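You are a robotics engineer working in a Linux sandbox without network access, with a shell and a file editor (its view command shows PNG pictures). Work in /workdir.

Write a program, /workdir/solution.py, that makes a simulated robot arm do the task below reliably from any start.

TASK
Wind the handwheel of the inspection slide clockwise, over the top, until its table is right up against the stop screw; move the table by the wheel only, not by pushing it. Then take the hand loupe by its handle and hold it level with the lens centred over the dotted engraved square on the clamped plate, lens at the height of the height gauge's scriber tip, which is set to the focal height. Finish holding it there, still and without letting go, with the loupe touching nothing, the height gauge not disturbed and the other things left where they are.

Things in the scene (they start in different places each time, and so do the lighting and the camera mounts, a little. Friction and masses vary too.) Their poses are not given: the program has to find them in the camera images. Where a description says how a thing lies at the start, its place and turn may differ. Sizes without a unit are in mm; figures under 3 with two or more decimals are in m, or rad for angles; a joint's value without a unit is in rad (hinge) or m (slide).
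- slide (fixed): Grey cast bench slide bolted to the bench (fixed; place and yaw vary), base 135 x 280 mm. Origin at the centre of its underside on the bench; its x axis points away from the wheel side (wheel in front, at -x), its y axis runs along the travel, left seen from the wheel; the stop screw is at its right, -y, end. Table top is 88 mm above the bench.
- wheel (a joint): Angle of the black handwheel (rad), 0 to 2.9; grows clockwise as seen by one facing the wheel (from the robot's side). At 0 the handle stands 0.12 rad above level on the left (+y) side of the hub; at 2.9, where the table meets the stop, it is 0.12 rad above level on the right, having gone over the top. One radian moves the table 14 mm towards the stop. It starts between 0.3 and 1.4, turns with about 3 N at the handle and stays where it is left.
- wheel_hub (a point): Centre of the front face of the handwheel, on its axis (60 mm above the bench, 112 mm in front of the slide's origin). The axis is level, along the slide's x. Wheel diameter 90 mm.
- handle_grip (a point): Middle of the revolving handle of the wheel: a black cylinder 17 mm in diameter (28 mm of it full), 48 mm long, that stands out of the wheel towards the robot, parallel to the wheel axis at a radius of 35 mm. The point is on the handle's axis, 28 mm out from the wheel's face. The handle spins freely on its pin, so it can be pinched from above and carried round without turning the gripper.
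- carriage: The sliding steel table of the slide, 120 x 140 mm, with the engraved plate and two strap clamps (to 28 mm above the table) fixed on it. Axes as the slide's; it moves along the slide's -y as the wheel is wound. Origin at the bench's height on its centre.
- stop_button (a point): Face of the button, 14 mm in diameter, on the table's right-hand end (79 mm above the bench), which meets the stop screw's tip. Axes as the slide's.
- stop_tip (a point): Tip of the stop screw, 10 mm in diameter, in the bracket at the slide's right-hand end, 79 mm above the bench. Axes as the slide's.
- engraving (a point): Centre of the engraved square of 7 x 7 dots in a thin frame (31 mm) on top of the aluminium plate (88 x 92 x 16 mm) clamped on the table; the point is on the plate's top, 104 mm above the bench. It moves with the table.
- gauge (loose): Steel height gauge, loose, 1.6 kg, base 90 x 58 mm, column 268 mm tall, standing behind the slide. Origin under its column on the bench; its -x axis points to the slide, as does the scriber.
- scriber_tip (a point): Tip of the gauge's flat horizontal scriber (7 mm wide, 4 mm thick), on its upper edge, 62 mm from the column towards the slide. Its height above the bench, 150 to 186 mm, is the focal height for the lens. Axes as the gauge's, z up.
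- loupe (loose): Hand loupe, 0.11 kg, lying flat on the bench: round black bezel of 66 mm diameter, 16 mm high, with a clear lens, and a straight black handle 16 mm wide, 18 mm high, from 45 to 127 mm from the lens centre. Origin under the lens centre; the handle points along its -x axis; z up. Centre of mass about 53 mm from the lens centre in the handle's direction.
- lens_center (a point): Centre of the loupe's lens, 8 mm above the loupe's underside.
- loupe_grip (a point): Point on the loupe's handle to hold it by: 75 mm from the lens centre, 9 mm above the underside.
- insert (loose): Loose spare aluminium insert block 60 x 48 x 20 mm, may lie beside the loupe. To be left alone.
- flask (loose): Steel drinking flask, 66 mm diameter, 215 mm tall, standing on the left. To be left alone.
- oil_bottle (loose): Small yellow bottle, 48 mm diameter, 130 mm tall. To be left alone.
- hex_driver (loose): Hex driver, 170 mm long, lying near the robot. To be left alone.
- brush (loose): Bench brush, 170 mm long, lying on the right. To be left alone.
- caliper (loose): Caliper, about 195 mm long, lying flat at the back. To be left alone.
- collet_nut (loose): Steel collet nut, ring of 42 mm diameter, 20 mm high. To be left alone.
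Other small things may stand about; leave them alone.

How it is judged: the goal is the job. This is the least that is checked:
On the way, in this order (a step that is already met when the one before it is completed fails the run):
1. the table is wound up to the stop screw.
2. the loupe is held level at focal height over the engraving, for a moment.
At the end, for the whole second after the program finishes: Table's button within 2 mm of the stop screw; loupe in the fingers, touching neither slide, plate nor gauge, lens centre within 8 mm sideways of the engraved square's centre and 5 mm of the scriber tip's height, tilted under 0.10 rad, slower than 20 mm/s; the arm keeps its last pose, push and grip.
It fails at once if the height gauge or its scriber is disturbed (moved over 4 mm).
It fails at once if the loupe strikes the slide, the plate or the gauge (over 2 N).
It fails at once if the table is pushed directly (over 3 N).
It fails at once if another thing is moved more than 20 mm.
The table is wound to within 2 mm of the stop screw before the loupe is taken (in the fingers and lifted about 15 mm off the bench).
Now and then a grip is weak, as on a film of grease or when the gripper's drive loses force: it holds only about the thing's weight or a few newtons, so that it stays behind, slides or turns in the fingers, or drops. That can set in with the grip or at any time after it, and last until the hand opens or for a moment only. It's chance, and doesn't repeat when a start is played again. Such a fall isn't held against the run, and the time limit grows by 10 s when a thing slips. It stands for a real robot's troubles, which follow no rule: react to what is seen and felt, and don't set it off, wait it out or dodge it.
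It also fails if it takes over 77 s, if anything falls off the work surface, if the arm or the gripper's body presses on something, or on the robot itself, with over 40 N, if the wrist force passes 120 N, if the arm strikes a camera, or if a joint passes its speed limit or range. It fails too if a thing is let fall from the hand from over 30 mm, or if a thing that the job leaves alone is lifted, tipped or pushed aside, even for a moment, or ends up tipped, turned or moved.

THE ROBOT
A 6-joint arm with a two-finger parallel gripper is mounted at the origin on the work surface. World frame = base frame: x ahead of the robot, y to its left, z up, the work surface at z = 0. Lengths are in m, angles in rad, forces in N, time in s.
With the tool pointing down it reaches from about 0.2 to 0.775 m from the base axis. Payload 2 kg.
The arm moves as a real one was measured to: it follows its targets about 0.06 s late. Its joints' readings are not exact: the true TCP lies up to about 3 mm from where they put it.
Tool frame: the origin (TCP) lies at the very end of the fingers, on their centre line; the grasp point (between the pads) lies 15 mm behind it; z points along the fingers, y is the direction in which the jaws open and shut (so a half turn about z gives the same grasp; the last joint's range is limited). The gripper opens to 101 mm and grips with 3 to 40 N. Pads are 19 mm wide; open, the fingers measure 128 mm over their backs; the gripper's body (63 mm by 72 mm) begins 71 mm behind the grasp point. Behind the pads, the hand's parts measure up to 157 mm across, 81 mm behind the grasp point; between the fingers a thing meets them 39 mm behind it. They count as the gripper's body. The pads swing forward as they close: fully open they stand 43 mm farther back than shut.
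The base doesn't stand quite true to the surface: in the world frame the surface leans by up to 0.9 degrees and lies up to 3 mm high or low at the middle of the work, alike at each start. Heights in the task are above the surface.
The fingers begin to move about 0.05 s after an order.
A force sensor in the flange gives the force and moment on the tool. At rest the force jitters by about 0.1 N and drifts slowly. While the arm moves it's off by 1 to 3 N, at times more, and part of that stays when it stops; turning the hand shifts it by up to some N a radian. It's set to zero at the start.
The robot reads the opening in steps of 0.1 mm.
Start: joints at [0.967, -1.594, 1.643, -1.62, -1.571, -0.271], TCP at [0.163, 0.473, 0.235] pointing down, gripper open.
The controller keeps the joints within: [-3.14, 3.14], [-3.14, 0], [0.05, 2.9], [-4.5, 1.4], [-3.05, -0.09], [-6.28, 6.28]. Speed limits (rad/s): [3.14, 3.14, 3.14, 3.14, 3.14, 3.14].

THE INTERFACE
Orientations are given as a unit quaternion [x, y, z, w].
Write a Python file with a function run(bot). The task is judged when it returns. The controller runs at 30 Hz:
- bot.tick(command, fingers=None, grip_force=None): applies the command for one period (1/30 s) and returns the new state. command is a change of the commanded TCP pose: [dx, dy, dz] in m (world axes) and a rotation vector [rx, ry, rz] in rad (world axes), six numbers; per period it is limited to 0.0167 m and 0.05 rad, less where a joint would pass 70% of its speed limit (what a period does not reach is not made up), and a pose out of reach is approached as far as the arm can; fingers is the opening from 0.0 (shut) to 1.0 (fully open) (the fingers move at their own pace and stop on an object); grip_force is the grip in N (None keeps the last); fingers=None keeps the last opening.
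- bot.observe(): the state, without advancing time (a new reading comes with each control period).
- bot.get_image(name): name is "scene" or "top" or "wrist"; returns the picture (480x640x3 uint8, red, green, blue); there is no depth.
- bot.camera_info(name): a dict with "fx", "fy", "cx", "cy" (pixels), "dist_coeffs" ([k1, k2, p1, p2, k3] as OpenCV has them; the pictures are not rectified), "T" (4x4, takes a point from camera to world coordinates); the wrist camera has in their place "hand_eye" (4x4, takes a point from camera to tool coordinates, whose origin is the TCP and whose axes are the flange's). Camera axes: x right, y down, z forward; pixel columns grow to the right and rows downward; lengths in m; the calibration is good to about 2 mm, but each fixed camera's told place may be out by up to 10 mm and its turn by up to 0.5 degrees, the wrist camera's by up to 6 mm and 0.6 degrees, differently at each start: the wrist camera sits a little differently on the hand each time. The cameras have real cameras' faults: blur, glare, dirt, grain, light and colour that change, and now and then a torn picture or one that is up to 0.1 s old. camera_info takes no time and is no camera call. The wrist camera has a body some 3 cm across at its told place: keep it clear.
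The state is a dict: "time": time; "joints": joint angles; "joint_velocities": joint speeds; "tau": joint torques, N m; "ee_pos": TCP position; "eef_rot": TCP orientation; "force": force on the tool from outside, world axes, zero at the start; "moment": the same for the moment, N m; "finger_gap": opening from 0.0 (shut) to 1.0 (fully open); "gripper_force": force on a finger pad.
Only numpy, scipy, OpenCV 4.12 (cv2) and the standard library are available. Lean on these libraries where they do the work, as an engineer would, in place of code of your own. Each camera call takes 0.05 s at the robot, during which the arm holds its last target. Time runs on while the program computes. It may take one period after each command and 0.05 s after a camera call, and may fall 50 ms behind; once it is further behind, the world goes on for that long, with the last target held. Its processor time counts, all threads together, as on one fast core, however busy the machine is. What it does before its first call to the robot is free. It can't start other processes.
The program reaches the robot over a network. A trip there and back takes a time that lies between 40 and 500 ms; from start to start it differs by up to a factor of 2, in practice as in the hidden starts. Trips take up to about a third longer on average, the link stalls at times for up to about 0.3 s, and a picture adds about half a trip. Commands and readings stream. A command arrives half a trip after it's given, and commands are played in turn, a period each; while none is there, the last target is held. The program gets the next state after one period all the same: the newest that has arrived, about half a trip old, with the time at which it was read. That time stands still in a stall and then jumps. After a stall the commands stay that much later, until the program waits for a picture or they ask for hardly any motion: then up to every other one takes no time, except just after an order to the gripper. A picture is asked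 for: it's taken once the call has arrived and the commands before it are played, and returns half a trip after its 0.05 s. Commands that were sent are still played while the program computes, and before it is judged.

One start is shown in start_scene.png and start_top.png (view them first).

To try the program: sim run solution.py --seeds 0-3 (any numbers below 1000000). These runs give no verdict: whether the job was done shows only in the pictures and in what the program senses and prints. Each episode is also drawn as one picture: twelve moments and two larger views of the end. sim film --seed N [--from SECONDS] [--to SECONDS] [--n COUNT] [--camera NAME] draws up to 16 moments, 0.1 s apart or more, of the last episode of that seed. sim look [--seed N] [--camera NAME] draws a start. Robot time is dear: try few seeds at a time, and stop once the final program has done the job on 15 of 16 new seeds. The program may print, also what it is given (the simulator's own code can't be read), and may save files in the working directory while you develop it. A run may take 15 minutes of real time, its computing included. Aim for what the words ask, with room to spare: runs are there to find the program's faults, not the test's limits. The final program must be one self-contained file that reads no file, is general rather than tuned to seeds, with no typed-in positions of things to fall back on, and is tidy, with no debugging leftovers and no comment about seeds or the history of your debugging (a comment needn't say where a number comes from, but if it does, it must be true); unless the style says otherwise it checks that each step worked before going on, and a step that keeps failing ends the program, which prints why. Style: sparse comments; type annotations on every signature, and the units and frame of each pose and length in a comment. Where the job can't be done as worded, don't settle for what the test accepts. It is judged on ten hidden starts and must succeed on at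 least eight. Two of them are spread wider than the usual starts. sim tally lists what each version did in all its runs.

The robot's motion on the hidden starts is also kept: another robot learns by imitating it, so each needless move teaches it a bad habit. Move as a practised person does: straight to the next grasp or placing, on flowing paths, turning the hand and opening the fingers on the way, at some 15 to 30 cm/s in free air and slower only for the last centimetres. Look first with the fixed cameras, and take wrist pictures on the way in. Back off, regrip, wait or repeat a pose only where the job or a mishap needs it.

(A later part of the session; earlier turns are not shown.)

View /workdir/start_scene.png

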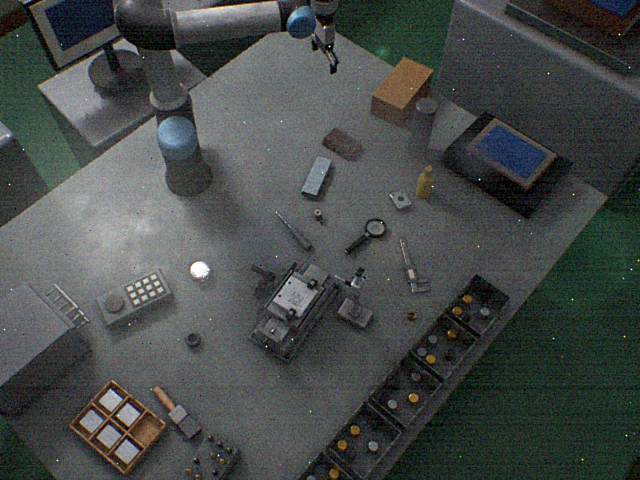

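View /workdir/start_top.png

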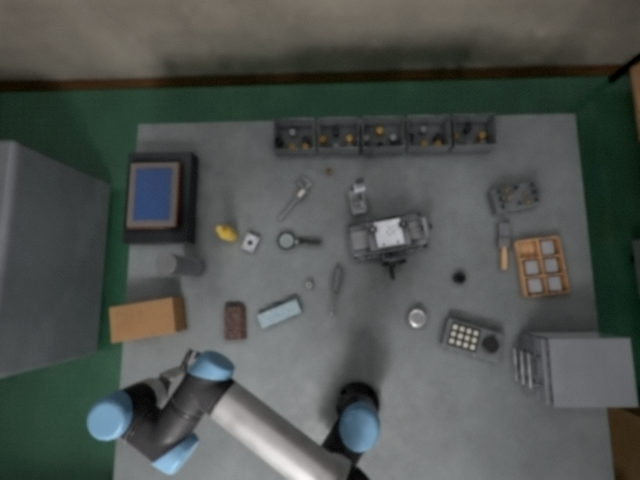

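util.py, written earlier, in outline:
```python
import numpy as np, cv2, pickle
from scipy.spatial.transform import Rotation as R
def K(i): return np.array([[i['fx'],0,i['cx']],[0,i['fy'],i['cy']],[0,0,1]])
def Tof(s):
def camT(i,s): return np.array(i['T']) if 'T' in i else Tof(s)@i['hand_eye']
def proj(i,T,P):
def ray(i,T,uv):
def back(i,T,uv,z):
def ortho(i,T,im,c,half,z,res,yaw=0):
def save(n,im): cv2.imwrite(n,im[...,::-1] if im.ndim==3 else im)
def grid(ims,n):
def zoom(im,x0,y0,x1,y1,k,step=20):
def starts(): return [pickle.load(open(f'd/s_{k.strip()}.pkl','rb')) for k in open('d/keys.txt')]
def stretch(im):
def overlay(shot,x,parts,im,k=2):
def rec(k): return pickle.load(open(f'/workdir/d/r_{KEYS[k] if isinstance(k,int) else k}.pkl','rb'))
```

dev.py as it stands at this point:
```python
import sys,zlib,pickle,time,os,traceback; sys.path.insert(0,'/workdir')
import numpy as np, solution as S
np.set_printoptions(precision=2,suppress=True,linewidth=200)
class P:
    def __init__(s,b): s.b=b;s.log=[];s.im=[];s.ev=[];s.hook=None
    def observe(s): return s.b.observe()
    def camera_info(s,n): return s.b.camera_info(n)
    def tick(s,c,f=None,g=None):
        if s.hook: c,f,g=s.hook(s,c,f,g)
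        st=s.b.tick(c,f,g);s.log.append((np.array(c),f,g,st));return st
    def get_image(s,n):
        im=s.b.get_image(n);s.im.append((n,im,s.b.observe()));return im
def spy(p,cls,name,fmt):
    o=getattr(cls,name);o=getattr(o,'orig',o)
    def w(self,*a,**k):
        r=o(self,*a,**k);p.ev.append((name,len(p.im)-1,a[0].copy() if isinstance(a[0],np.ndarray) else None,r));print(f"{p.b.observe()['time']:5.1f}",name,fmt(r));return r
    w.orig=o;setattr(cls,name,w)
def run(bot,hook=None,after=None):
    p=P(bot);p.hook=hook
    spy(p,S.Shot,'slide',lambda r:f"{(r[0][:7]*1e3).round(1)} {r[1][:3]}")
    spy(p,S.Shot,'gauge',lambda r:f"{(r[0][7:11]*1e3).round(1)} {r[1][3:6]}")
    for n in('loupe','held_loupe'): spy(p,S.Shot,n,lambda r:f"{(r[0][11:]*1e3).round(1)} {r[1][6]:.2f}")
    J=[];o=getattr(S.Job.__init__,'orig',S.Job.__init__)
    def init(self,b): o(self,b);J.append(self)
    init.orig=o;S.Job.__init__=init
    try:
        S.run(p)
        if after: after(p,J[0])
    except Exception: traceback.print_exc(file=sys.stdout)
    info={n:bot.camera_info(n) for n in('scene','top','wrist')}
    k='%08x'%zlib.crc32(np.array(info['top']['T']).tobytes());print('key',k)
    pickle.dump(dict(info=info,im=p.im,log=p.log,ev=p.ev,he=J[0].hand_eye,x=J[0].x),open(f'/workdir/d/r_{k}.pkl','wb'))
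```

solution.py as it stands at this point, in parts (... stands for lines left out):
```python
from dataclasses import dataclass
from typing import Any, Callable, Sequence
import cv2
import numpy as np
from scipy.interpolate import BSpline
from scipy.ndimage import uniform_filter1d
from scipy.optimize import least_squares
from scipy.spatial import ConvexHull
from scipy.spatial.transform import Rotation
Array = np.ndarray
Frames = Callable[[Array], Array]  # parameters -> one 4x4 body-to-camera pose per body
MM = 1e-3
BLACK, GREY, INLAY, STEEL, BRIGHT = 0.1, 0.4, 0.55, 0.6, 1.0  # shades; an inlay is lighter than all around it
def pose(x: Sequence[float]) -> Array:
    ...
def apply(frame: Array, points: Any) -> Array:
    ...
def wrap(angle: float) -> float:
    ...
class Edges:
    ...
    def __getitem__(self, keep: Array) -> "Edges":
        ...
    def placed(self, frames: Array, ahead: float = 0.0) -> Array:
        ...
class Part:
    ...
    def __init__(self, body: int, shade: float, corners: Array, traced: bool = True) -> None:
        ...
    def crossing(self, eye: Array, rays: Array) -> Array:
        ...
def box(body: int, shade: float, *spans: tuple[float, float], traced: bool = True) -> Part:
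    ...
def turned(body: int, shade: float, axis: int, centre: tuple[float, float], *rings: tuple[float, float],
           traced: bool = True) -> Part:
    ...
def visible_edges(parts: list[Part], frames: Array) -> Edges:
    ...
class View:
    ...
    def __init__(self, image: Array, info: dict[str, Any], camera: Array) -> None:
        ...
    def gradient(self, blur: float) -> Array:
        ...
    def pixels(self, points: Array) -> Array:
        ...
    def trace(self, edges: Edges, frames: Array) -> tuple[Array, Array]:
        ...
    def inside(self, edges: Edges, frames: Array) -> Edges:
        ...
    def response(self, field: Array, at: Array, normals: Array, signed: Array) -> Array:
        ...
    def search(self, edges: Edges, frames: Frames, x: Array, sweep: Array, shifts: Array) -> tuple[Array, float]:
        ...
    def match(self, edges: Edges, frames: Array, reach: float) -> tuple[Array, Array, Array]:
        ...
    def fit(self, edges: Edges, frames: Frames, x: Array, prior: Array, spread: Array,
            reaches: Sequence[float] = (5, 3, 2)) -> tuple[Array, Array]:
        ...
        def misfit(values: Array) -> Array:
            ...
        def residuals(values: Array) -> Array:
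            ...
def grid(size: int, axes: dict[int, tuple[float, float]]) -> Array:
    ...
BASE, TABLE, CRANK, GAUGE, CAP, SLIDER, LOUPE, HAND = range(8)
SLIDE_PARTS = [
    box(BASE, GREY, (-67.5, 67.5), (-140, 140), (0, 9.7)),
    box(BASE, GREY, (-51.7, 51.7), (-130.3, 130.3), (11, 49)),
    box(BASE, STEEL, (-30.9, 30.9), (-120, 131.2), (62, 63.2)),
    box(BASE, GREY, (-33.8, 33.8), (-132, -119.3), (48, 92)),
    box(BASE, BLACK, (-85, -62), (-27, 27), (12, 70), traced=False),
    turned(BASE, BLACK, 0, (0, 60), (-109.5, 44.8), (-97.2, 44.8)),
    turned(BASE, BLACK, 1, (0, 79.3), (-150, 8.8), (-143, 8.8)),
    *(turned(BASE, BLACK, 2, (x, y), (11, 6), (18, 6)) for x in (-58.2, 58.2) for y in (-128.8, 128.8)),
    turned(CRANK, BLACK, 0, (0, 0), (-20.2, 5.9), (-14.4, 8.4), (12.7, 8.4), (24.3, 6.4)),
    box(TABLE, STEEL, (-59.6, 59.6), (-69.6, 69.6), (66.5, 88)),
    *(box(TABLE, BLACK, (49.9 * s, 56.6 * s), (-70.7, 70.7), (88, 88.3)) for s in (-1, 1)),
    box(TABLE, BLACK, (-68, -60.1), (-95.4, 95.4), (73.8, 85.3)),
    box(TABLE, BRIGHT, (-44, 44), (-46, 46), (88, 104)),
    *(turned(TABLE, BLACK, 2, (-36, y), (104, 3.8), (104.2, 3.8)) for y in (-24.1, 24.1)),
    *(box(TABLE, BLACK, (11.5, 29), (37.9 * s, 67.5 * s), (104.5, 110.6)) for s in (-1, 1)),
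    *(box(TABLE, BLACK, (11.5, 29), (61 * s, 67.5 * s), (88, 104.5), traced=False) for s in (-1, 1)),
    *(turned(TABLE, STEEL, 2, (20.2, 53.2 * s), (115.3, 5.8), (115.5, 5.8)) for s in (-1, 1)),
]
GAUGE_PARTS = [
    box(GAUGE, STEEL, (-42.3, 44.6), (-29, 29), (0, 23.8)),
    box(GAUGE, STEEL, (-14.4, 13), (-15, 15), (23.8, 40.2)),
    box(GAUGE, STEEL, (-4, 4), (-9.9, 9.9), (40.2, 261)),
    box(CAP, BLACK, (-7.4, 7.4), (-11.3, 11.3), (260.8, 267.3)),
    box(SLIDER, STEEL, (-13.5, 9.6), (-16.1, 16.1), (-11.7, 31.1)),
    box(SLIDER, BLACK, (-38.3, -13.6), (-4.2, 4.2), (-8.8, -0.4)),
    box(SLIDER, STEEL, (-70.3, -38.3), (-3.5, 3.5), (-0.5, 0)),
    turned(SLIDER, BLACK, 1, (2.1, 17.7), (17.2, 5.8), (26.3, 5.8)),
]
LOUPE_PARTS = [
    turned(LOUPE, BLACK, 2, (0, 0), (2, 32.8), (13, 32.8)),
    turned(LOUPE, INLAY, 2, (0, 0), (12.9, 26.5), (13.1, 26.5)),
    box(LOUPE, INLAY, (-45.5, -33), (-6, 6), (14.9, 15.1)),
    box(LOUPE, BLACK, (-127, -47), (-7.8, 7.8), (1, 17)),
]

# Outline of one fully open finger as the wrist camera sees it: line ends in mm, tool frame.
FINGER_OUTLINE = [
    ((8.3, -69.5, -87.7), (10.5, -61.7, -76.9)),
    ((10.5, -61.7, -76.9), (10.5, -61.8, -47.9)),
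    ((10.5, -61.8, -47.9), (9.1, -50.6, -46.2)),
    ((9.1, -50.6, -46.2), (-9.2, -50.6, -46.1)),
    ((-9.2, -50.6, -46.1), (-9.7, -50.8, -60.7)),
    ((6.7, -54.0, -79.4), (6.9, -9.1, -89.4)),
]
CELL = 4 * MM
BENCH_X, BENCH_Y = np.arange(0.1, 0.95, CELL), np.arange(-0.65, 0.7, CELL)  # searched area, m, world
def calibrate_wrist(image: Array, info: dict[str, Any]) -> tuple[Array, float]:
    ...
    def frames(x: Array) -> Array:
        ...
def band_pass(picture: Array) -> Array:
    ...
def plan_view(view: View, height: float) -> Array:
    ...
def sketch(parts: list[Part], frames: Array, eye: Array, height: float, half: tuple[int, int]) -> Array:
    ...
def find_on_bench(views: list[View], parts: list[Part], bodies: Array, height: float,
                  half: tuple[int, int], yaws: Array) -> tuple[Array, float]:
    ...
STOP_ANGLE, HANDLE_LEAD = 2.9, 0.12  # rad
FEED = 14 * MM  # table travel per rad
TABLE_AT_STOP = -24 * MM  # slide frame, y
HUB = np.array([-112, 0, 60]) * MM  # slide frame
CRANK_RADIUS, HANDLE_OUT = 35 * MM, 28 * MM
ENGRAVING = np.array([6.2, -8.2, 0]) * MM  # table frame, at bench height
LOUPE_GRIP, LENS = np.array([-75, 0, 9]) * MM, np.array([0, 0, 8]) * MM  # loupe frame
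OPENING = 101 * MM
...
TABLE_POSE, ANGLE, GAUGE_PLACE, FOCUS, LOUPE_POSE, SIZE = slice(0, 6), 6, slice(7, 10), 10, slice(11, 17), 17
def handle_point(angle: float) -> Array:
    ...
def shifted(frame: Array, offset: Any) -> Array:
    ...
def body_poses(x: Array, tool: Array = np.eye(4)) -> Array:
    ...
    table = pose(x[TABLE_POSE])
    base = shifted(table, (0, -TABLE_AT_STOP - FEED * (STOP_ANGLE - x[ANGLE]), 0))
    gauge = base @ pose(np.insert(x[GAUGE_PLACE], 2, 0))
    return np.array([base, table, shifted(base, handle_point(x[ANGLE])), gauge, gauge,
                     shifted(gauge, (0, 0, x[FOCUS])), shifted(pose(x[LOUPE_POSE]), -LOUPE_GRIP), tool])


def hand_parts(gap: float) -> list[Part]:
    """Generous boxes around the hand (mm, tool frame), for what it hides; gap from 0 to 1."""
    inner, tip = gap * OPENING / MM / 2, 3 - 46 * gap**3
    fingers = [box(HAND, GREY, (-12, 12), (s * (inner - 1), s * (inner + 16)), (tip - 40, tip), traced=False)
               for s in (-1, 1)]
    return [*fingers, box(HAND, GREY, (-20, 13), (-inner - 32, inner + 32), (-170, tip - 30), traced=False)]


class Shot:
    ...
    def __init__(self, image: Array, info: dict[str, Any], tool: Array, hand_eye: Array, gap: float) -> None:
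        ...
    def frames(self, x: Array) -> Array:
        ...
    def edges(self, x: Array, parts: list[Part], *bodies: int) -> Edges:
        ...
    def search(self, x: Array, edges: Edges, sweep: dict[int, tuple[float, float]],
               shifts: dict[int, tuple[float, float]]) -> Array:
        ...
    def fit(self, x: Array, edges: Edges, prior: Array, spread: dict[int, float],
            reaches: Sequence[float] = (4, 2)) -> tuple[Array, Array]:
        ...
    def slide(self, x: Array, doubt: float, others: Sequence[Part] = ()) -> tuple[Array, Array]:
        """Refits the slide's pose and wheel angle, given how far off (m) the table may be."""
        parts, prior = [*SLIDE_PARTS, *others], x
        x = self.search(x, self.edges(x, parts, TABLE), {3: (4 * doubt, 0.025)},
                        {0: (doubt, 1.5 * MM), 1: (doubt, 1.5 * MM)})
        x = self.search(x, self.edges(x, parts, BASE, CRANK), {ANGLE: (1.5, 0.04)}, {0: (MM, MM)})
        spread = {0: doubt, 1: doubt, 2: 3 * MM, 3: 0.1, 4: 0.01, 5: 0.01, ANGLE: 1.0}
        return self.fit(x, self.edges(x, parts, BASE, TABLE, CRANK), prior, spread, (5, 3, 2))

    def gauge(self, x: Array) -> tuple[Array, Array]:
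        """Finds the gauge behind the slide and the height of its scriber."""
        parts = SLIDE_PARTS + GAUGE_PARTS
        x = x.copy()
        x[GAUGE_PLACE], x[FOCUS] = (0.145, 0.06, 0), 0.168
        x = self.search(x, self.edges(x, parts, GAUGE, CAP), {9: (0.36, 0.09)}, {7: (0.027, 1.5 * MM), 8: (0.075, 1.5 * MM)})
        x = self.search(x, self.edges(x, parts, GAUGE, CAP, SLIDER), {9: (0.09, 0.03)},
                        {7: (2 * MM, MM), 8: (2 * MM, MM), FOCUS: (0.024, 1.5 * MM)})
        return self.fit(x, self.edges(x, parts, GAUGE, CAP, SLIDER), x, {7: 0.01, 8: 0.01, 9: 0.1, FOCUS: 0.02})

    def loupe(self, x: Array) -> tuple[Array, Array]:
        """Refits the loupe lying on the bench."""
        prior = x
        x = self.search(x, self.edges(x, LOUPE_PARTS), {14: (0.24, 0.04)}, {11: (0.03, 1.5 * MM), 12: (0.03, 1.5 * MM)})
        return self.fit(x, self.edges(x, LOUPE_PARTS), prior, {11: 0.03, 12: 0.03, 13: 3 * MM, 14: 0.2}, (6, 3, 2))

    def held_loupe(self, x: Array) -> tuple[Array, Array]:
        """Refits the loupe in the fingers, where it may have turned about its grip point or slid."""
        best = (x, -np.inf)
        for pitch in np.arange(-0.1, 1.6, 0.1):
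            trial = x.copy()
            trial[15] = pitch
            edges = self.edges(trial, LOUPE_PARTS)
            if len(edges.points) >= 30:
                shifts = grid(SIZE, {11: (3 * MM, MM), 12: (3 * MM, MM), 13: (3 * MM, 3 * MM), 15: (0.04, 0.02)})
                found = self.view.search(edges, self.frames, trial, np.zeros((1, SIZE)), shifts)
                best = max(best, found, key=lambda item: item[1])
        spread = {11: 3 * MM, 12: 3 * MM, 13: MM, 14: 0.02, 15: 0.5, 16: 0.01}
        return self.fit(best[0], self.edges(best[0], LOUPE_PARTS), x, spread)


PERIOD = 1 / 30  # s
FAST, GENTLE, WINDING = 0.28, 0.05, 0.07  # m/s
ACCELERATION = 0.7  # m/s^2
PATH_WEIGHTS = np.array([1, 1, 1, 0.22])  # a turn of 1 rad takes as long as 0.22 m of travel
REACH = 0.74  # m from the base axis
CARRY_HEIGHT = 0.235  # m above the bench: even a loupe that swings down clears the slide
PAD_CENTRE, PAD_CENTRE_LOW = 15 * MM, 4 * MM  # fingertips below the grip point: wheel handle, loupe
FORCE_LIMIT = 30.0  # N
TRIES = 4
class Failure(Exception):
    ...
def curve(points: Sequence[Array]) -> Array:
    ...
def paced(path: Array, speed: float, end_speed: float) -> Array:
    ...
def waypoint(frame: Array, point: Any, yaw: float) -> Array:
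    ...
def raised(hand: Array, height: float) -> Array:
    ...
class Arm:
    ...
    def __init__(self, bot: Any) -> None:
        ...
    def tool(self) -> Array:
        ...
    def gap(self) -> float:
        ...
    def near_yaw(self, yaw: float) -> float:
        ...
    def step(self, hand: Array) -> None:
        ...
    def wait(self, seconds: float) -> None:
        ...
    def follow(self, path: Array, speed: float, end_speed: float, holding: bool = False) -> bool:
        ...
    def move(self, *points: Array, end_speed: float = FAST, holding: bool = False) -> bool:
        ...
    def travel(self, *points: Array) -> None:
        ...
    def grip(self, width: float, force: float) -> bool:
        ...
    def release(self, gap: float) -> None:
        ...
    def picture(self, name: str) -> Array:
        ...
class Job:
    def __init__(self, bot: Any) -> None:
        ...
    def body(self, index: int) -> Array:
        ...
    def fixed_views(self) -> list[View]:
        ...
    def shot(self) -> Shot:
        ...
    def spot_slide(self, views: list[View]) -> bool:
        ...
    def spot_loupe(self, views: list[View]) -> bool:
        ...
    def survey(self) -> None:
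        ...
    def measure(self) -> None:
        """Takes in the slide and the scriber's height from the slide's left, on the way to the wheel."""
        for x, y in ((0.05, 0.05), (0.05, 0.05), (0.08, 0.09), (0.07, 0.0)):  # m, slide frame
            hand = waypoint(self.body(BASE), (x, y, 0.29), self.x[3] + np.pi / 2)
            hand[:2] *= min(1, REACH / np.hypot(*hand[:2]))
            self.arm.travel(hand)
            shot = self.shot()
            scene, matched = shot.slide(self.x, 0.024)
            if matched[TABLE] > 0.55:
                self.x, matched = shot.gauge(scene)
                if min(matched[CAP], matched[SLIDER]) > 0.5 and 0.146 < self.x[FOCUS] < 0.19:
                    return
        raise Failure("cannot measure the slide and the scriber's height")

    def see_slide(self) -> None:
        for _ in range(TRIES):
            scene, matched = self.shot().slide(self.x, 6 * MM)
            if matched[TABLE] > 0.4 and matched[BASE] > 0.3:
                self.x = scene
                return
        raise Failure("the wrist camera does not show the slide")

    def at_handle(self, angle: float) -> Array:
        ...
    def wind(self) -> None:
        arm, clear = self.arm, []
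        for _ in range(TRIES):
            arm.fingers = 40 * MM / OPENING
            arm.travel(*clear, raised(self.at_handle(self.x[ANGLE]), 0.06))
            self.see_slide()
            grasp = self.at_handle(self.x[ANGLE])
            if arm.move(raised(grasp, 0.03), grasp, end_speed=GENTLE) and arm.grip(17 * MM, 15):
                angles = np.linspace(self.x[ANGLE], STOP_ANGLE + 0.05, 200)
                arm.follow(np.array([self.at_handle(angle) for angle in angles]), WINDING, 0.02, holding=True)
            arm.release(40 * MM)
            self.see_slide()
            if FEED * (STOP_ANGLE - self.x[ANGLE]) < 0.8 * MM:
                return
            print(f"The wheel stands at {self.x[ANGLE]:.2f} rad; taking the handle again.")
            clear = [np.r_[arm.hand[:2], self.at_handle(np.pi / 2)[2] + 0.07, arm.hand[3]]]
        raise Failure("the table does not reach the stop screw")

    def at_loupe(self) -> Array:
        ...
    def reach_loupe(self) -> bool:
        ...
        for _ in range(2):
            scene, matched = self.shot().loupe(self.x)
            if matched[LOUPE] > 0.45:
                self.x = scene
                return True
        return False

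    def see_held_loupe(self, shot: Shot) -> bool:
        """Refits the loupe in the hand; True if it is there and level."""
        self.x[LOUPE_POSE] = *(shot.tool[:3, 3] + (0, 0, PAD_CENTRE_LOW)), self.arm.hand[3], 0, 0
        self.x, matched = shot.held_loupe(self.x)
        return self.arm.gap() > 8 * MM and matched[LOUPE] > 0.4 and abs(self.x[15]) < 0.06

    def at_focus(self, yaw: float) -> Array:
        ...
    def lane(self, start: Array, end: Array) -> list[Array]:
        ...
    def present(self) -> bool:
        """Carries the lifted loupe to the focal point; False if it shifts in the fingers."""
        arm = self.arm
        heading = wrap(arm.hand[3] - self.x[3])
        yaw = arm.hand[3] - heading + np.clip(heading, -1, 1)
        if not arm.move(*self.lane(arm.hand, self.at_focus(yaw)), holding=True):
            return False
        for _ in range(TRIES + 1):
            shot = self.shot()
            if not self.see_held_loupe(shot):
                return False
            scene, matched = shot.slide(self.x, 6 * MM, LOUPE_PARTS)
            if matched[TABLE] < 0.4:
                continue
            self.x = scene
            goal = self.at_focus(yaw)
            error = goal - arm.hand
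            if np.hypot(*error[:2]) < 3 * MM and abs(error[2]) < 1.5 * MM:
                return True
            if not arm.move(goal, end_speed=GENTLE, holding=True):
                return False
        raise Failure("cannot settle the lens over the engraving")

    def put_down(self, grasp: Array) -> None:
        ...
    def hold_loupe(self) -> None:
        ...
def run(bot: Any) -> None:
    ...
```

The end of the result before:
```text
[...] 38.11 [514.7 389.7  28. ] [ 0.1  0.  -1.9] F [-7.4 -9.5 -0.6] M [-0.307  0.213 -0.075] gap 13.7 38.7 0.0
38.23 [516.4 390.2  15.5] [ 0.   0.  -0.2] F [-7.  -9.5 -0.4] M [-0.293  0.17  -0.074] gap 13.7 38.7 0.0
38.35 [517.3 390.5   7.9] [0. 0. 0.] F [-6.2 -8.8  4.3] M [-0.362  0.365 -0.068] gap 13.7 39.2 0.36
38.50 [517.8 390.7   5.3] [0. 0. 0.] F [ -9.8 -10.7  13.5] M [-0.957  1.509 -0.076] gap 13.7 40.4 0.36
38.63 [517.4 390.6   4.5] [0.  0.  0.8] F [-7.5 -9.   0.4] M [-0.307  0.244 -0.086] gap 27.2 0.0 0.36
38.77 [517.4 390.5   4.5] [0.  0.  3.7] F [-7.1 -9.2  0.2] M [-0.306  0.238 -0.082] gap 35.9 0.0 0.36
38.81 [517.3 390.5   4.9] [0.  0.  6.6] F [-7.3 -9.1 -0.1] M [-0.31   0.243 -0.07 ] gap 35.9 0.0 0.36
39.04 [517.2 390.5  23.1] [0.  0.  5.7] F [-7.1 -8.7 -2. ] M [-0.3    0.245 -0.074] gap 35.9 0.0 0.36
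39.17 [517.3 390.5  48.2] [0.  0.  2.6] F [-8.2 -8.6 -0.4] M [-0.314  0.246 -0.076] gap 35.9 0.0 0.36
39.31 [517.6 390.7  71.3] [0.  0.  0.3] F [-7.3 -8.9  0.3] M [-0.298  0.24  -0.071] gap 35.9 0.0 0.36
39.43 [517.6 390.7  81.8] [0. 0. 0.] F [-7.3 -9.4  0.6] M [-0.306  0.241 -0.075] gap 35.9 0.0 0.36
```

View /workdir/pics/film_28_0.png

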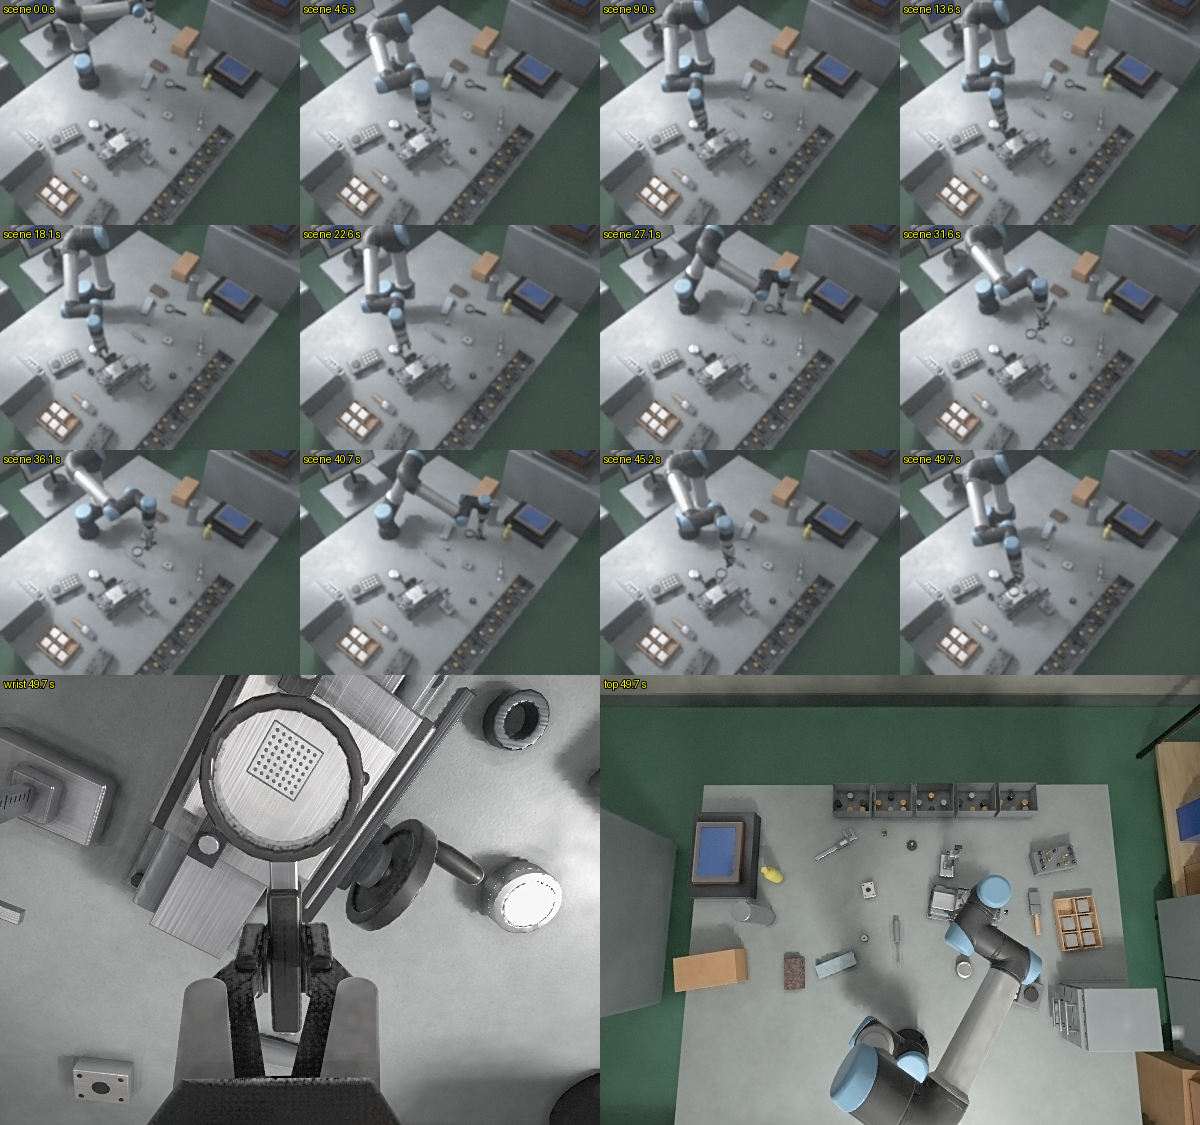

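```bash
cd /workdir; python3 - <<'E'
t=open('solution.py').read()
t=t.replace('''def hand_parts(''','''def wound(x: Array, angle: float) -> Array:
    """The scene vector with the wheel turned to `angle` (rad) and the table moved to suit."""
    out = x.copy()
    out[:3], out[ANGLE] = apply(pose(x[TABLE_POSE]), (0, FEED * (x[ANGLE] - angle), 0)), angle
    return out


def hand_parts(''')
t=t.replace("{ANGLE: (1.5, 0.04)}","{ANGLE: (min(0.8, doubt / FEED), 0.04)}")
t=t.replace('''    def gauge(self''','''    def wheel(self, x: Array) -> Array:
        """Finds roughly how far the wheel has been wound, with the slide's base where it was."""
        x = wound(x, STOP_ANGLE)
        sweep = np.array([wound(x, angle) - x for angle in np.arange(0, STOP_ANGLE + 0.1, 0.05)])
        shifts = grid(SIZE, {0: (2 * MM, MM), 1: (MM, MM), 2: (2 * MM, 2 * MM)})
        return self.view.search(self.edges(x, SLIDE_PARTS, TABLE, CRANK), self.frames, x, sweep, shifts)[0]

    def gauge(self''')
t=t.replace("            scene, matched = self.shot().slide(self.x, 6 * MM)\n            if matched[TABLE] > 0.4 and","            shot = self.shot()\n            scene, matched = shot.slide(shot.wheel(self.x), 2 * MM) if wheel_moved else shot.slide(self.x, 6 * MM)\n            if matched[TABLE] > 0.4 and").replace("def see_slide(self)","def see_slide(self, wheel_moved: bool = False)")
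t=t.replace("            arm.release(40 * MM)\n            self.see_slide()","            arm.release(40 * MM)\n            self.see_slide(wheel_moved=True)")
a=t.index("LOUPE_PARTS = [");b=t.index("# Outline of one")
t=t[:a]+'''LOUPE_OUTLINE = [
    turned(LOUPE, BLACK, 2, (0, 0), (2, 32.8), (14, 32.8)),
    box(LOUPE, BLACK, (-127, -47), (-7.8, 7.8), (1, 17)),
]
# Shadows blur the outline of a lying loupe, but not its lens and its neck.
LOUPE_PARTS = [
    *LOUPE_OUTLINE,
    turned(LOUPE, INLAY, 2, (0, 0), (13.9, 26.4), (14.1, 26.4)),
    box(LOUPE, INLAY, (-45.5, -33), (-6, 6), (14.9, 15.1)),
]

'''+t[b:]
t=t.replace("self.edges(trial, LOUPE_PARTS)","self.edges(trial, LOUPE_OUTLINE)").replace("self.edges(best[0], LOUPE_PARTS)","self.edges(best[0], LOUPE_OUTLINE)").replace("6 * MM, LOUPE_PARTS)","6 * MM, LOUPE_OUTLINE)")
open('solution.py','w').write(t)
s=open('dev.py').read()
s=s.replace("else None,r))","else None,copy.deepcopy(r)))").replace("import sys,","import copy,sys,")
open('dev.py','w').write(s)
E
cat > t2.py <<'E'
from util import *
import solution as S,time
D=rec(0);out=[]
mk=lambda i:S.Shot(D['im'][i][1],D['info']['wrist'],Tof(D['im'][i][2]),D['he'],D['im'][i][2]['finger_gap'])
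x=D['ev'][2][3][0]
for n,i,x0,r in D['ev'][3:]:
    sh=mk(i);t=time.time()
    if n=='slide' and i<12:
        y,q=sh.slide(sh.wheel(x),.002);print(i,(y[:7]*1e3).round(1),q[:3],time.time()-t)
        if i in(5,6): out.append(overlay(sh,y,S.SLIDE_PARTS,D['im'][i][1],2)[:700,200:1100])
    if n=='held_loupe':
        y,q=sh.held_loupe(x0);print(i,((y-x0)[11:]*1e3).round(1),q[6],time.time()-t)
        if len(out)<6: out.append(overlay(sh,y,S.LOUPE_OUTLINE,D['im'][i][1],3)[:700,500:1400])
save('m.png',grid(out,2))
E
python3 t2.py
```

View /workdir/m.png

```text
5 [ 532.3 -245.2    3.  -194.4   -8.1    7.6 2920.2] [0.5959 0.6121 0.5333] 0.11903190612792969
6 [ 533.1 -244.4    2.2 -196.3   -9.5    6.4 2913.1] [0.6824 0.9477 0.9459] 0.0856020450592041
7 [ 532.5 -245.     2.6 -196.2   -8.6    7.1 2913.5] [0.6592 0.8792 0.5333] 0.0894627571105957
8 [ 533.2 -244.5    2.7 -195.5   -9.8    5.6 2922.5] [0.6966 0.8734 0.9459] 0.13524866104125977
9 [ 532.5 -245.     2.8 -195.2   -9.1    8.9 2914.5] [0.634  0.7567 0.8947] 0.13797378540039062
10 [ 533.1 -244.8    2.8 -195.5   -9.3    4.9 2920.4] [0.6996 0.9082 0.9459] 0.12442636489868164
11 [ 532.3 -245.3    3.  -194.8   -8.1    7.2 2915.7] [0.6149 0.7224 0.5333] 0.12717723846435547
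13 [ 0.6  0.3  0.   5.5 10.8  0.8] 0.8089887640449438 0.07754254341125488
14 [-0.   0.6  0.   1.   7.7 -0. ] 0.7078651685393258 0.06861758232116699
15 [ -0.2   0.6  -0.    3.5 122.    0.3] 0.8089887640449438 0.06816911697387695
17 [0.7 0.3 0.  4.3 7.5 0.9] 0.797752808988764 0.07072019577026367
18 [-0.1  0.7  0.   1.6  7.  -0.2] 0.6853932584269663 0.06713271141052246
19 [ 0.   0.7 -0.  -0.1  7.7  0.6] 0.8314606741573034 0.06410503387451172
20 [-0.1  0.7 -0.1  1.4  4.7  0.8] 0.7528089887640449 0.06459856033325195
```

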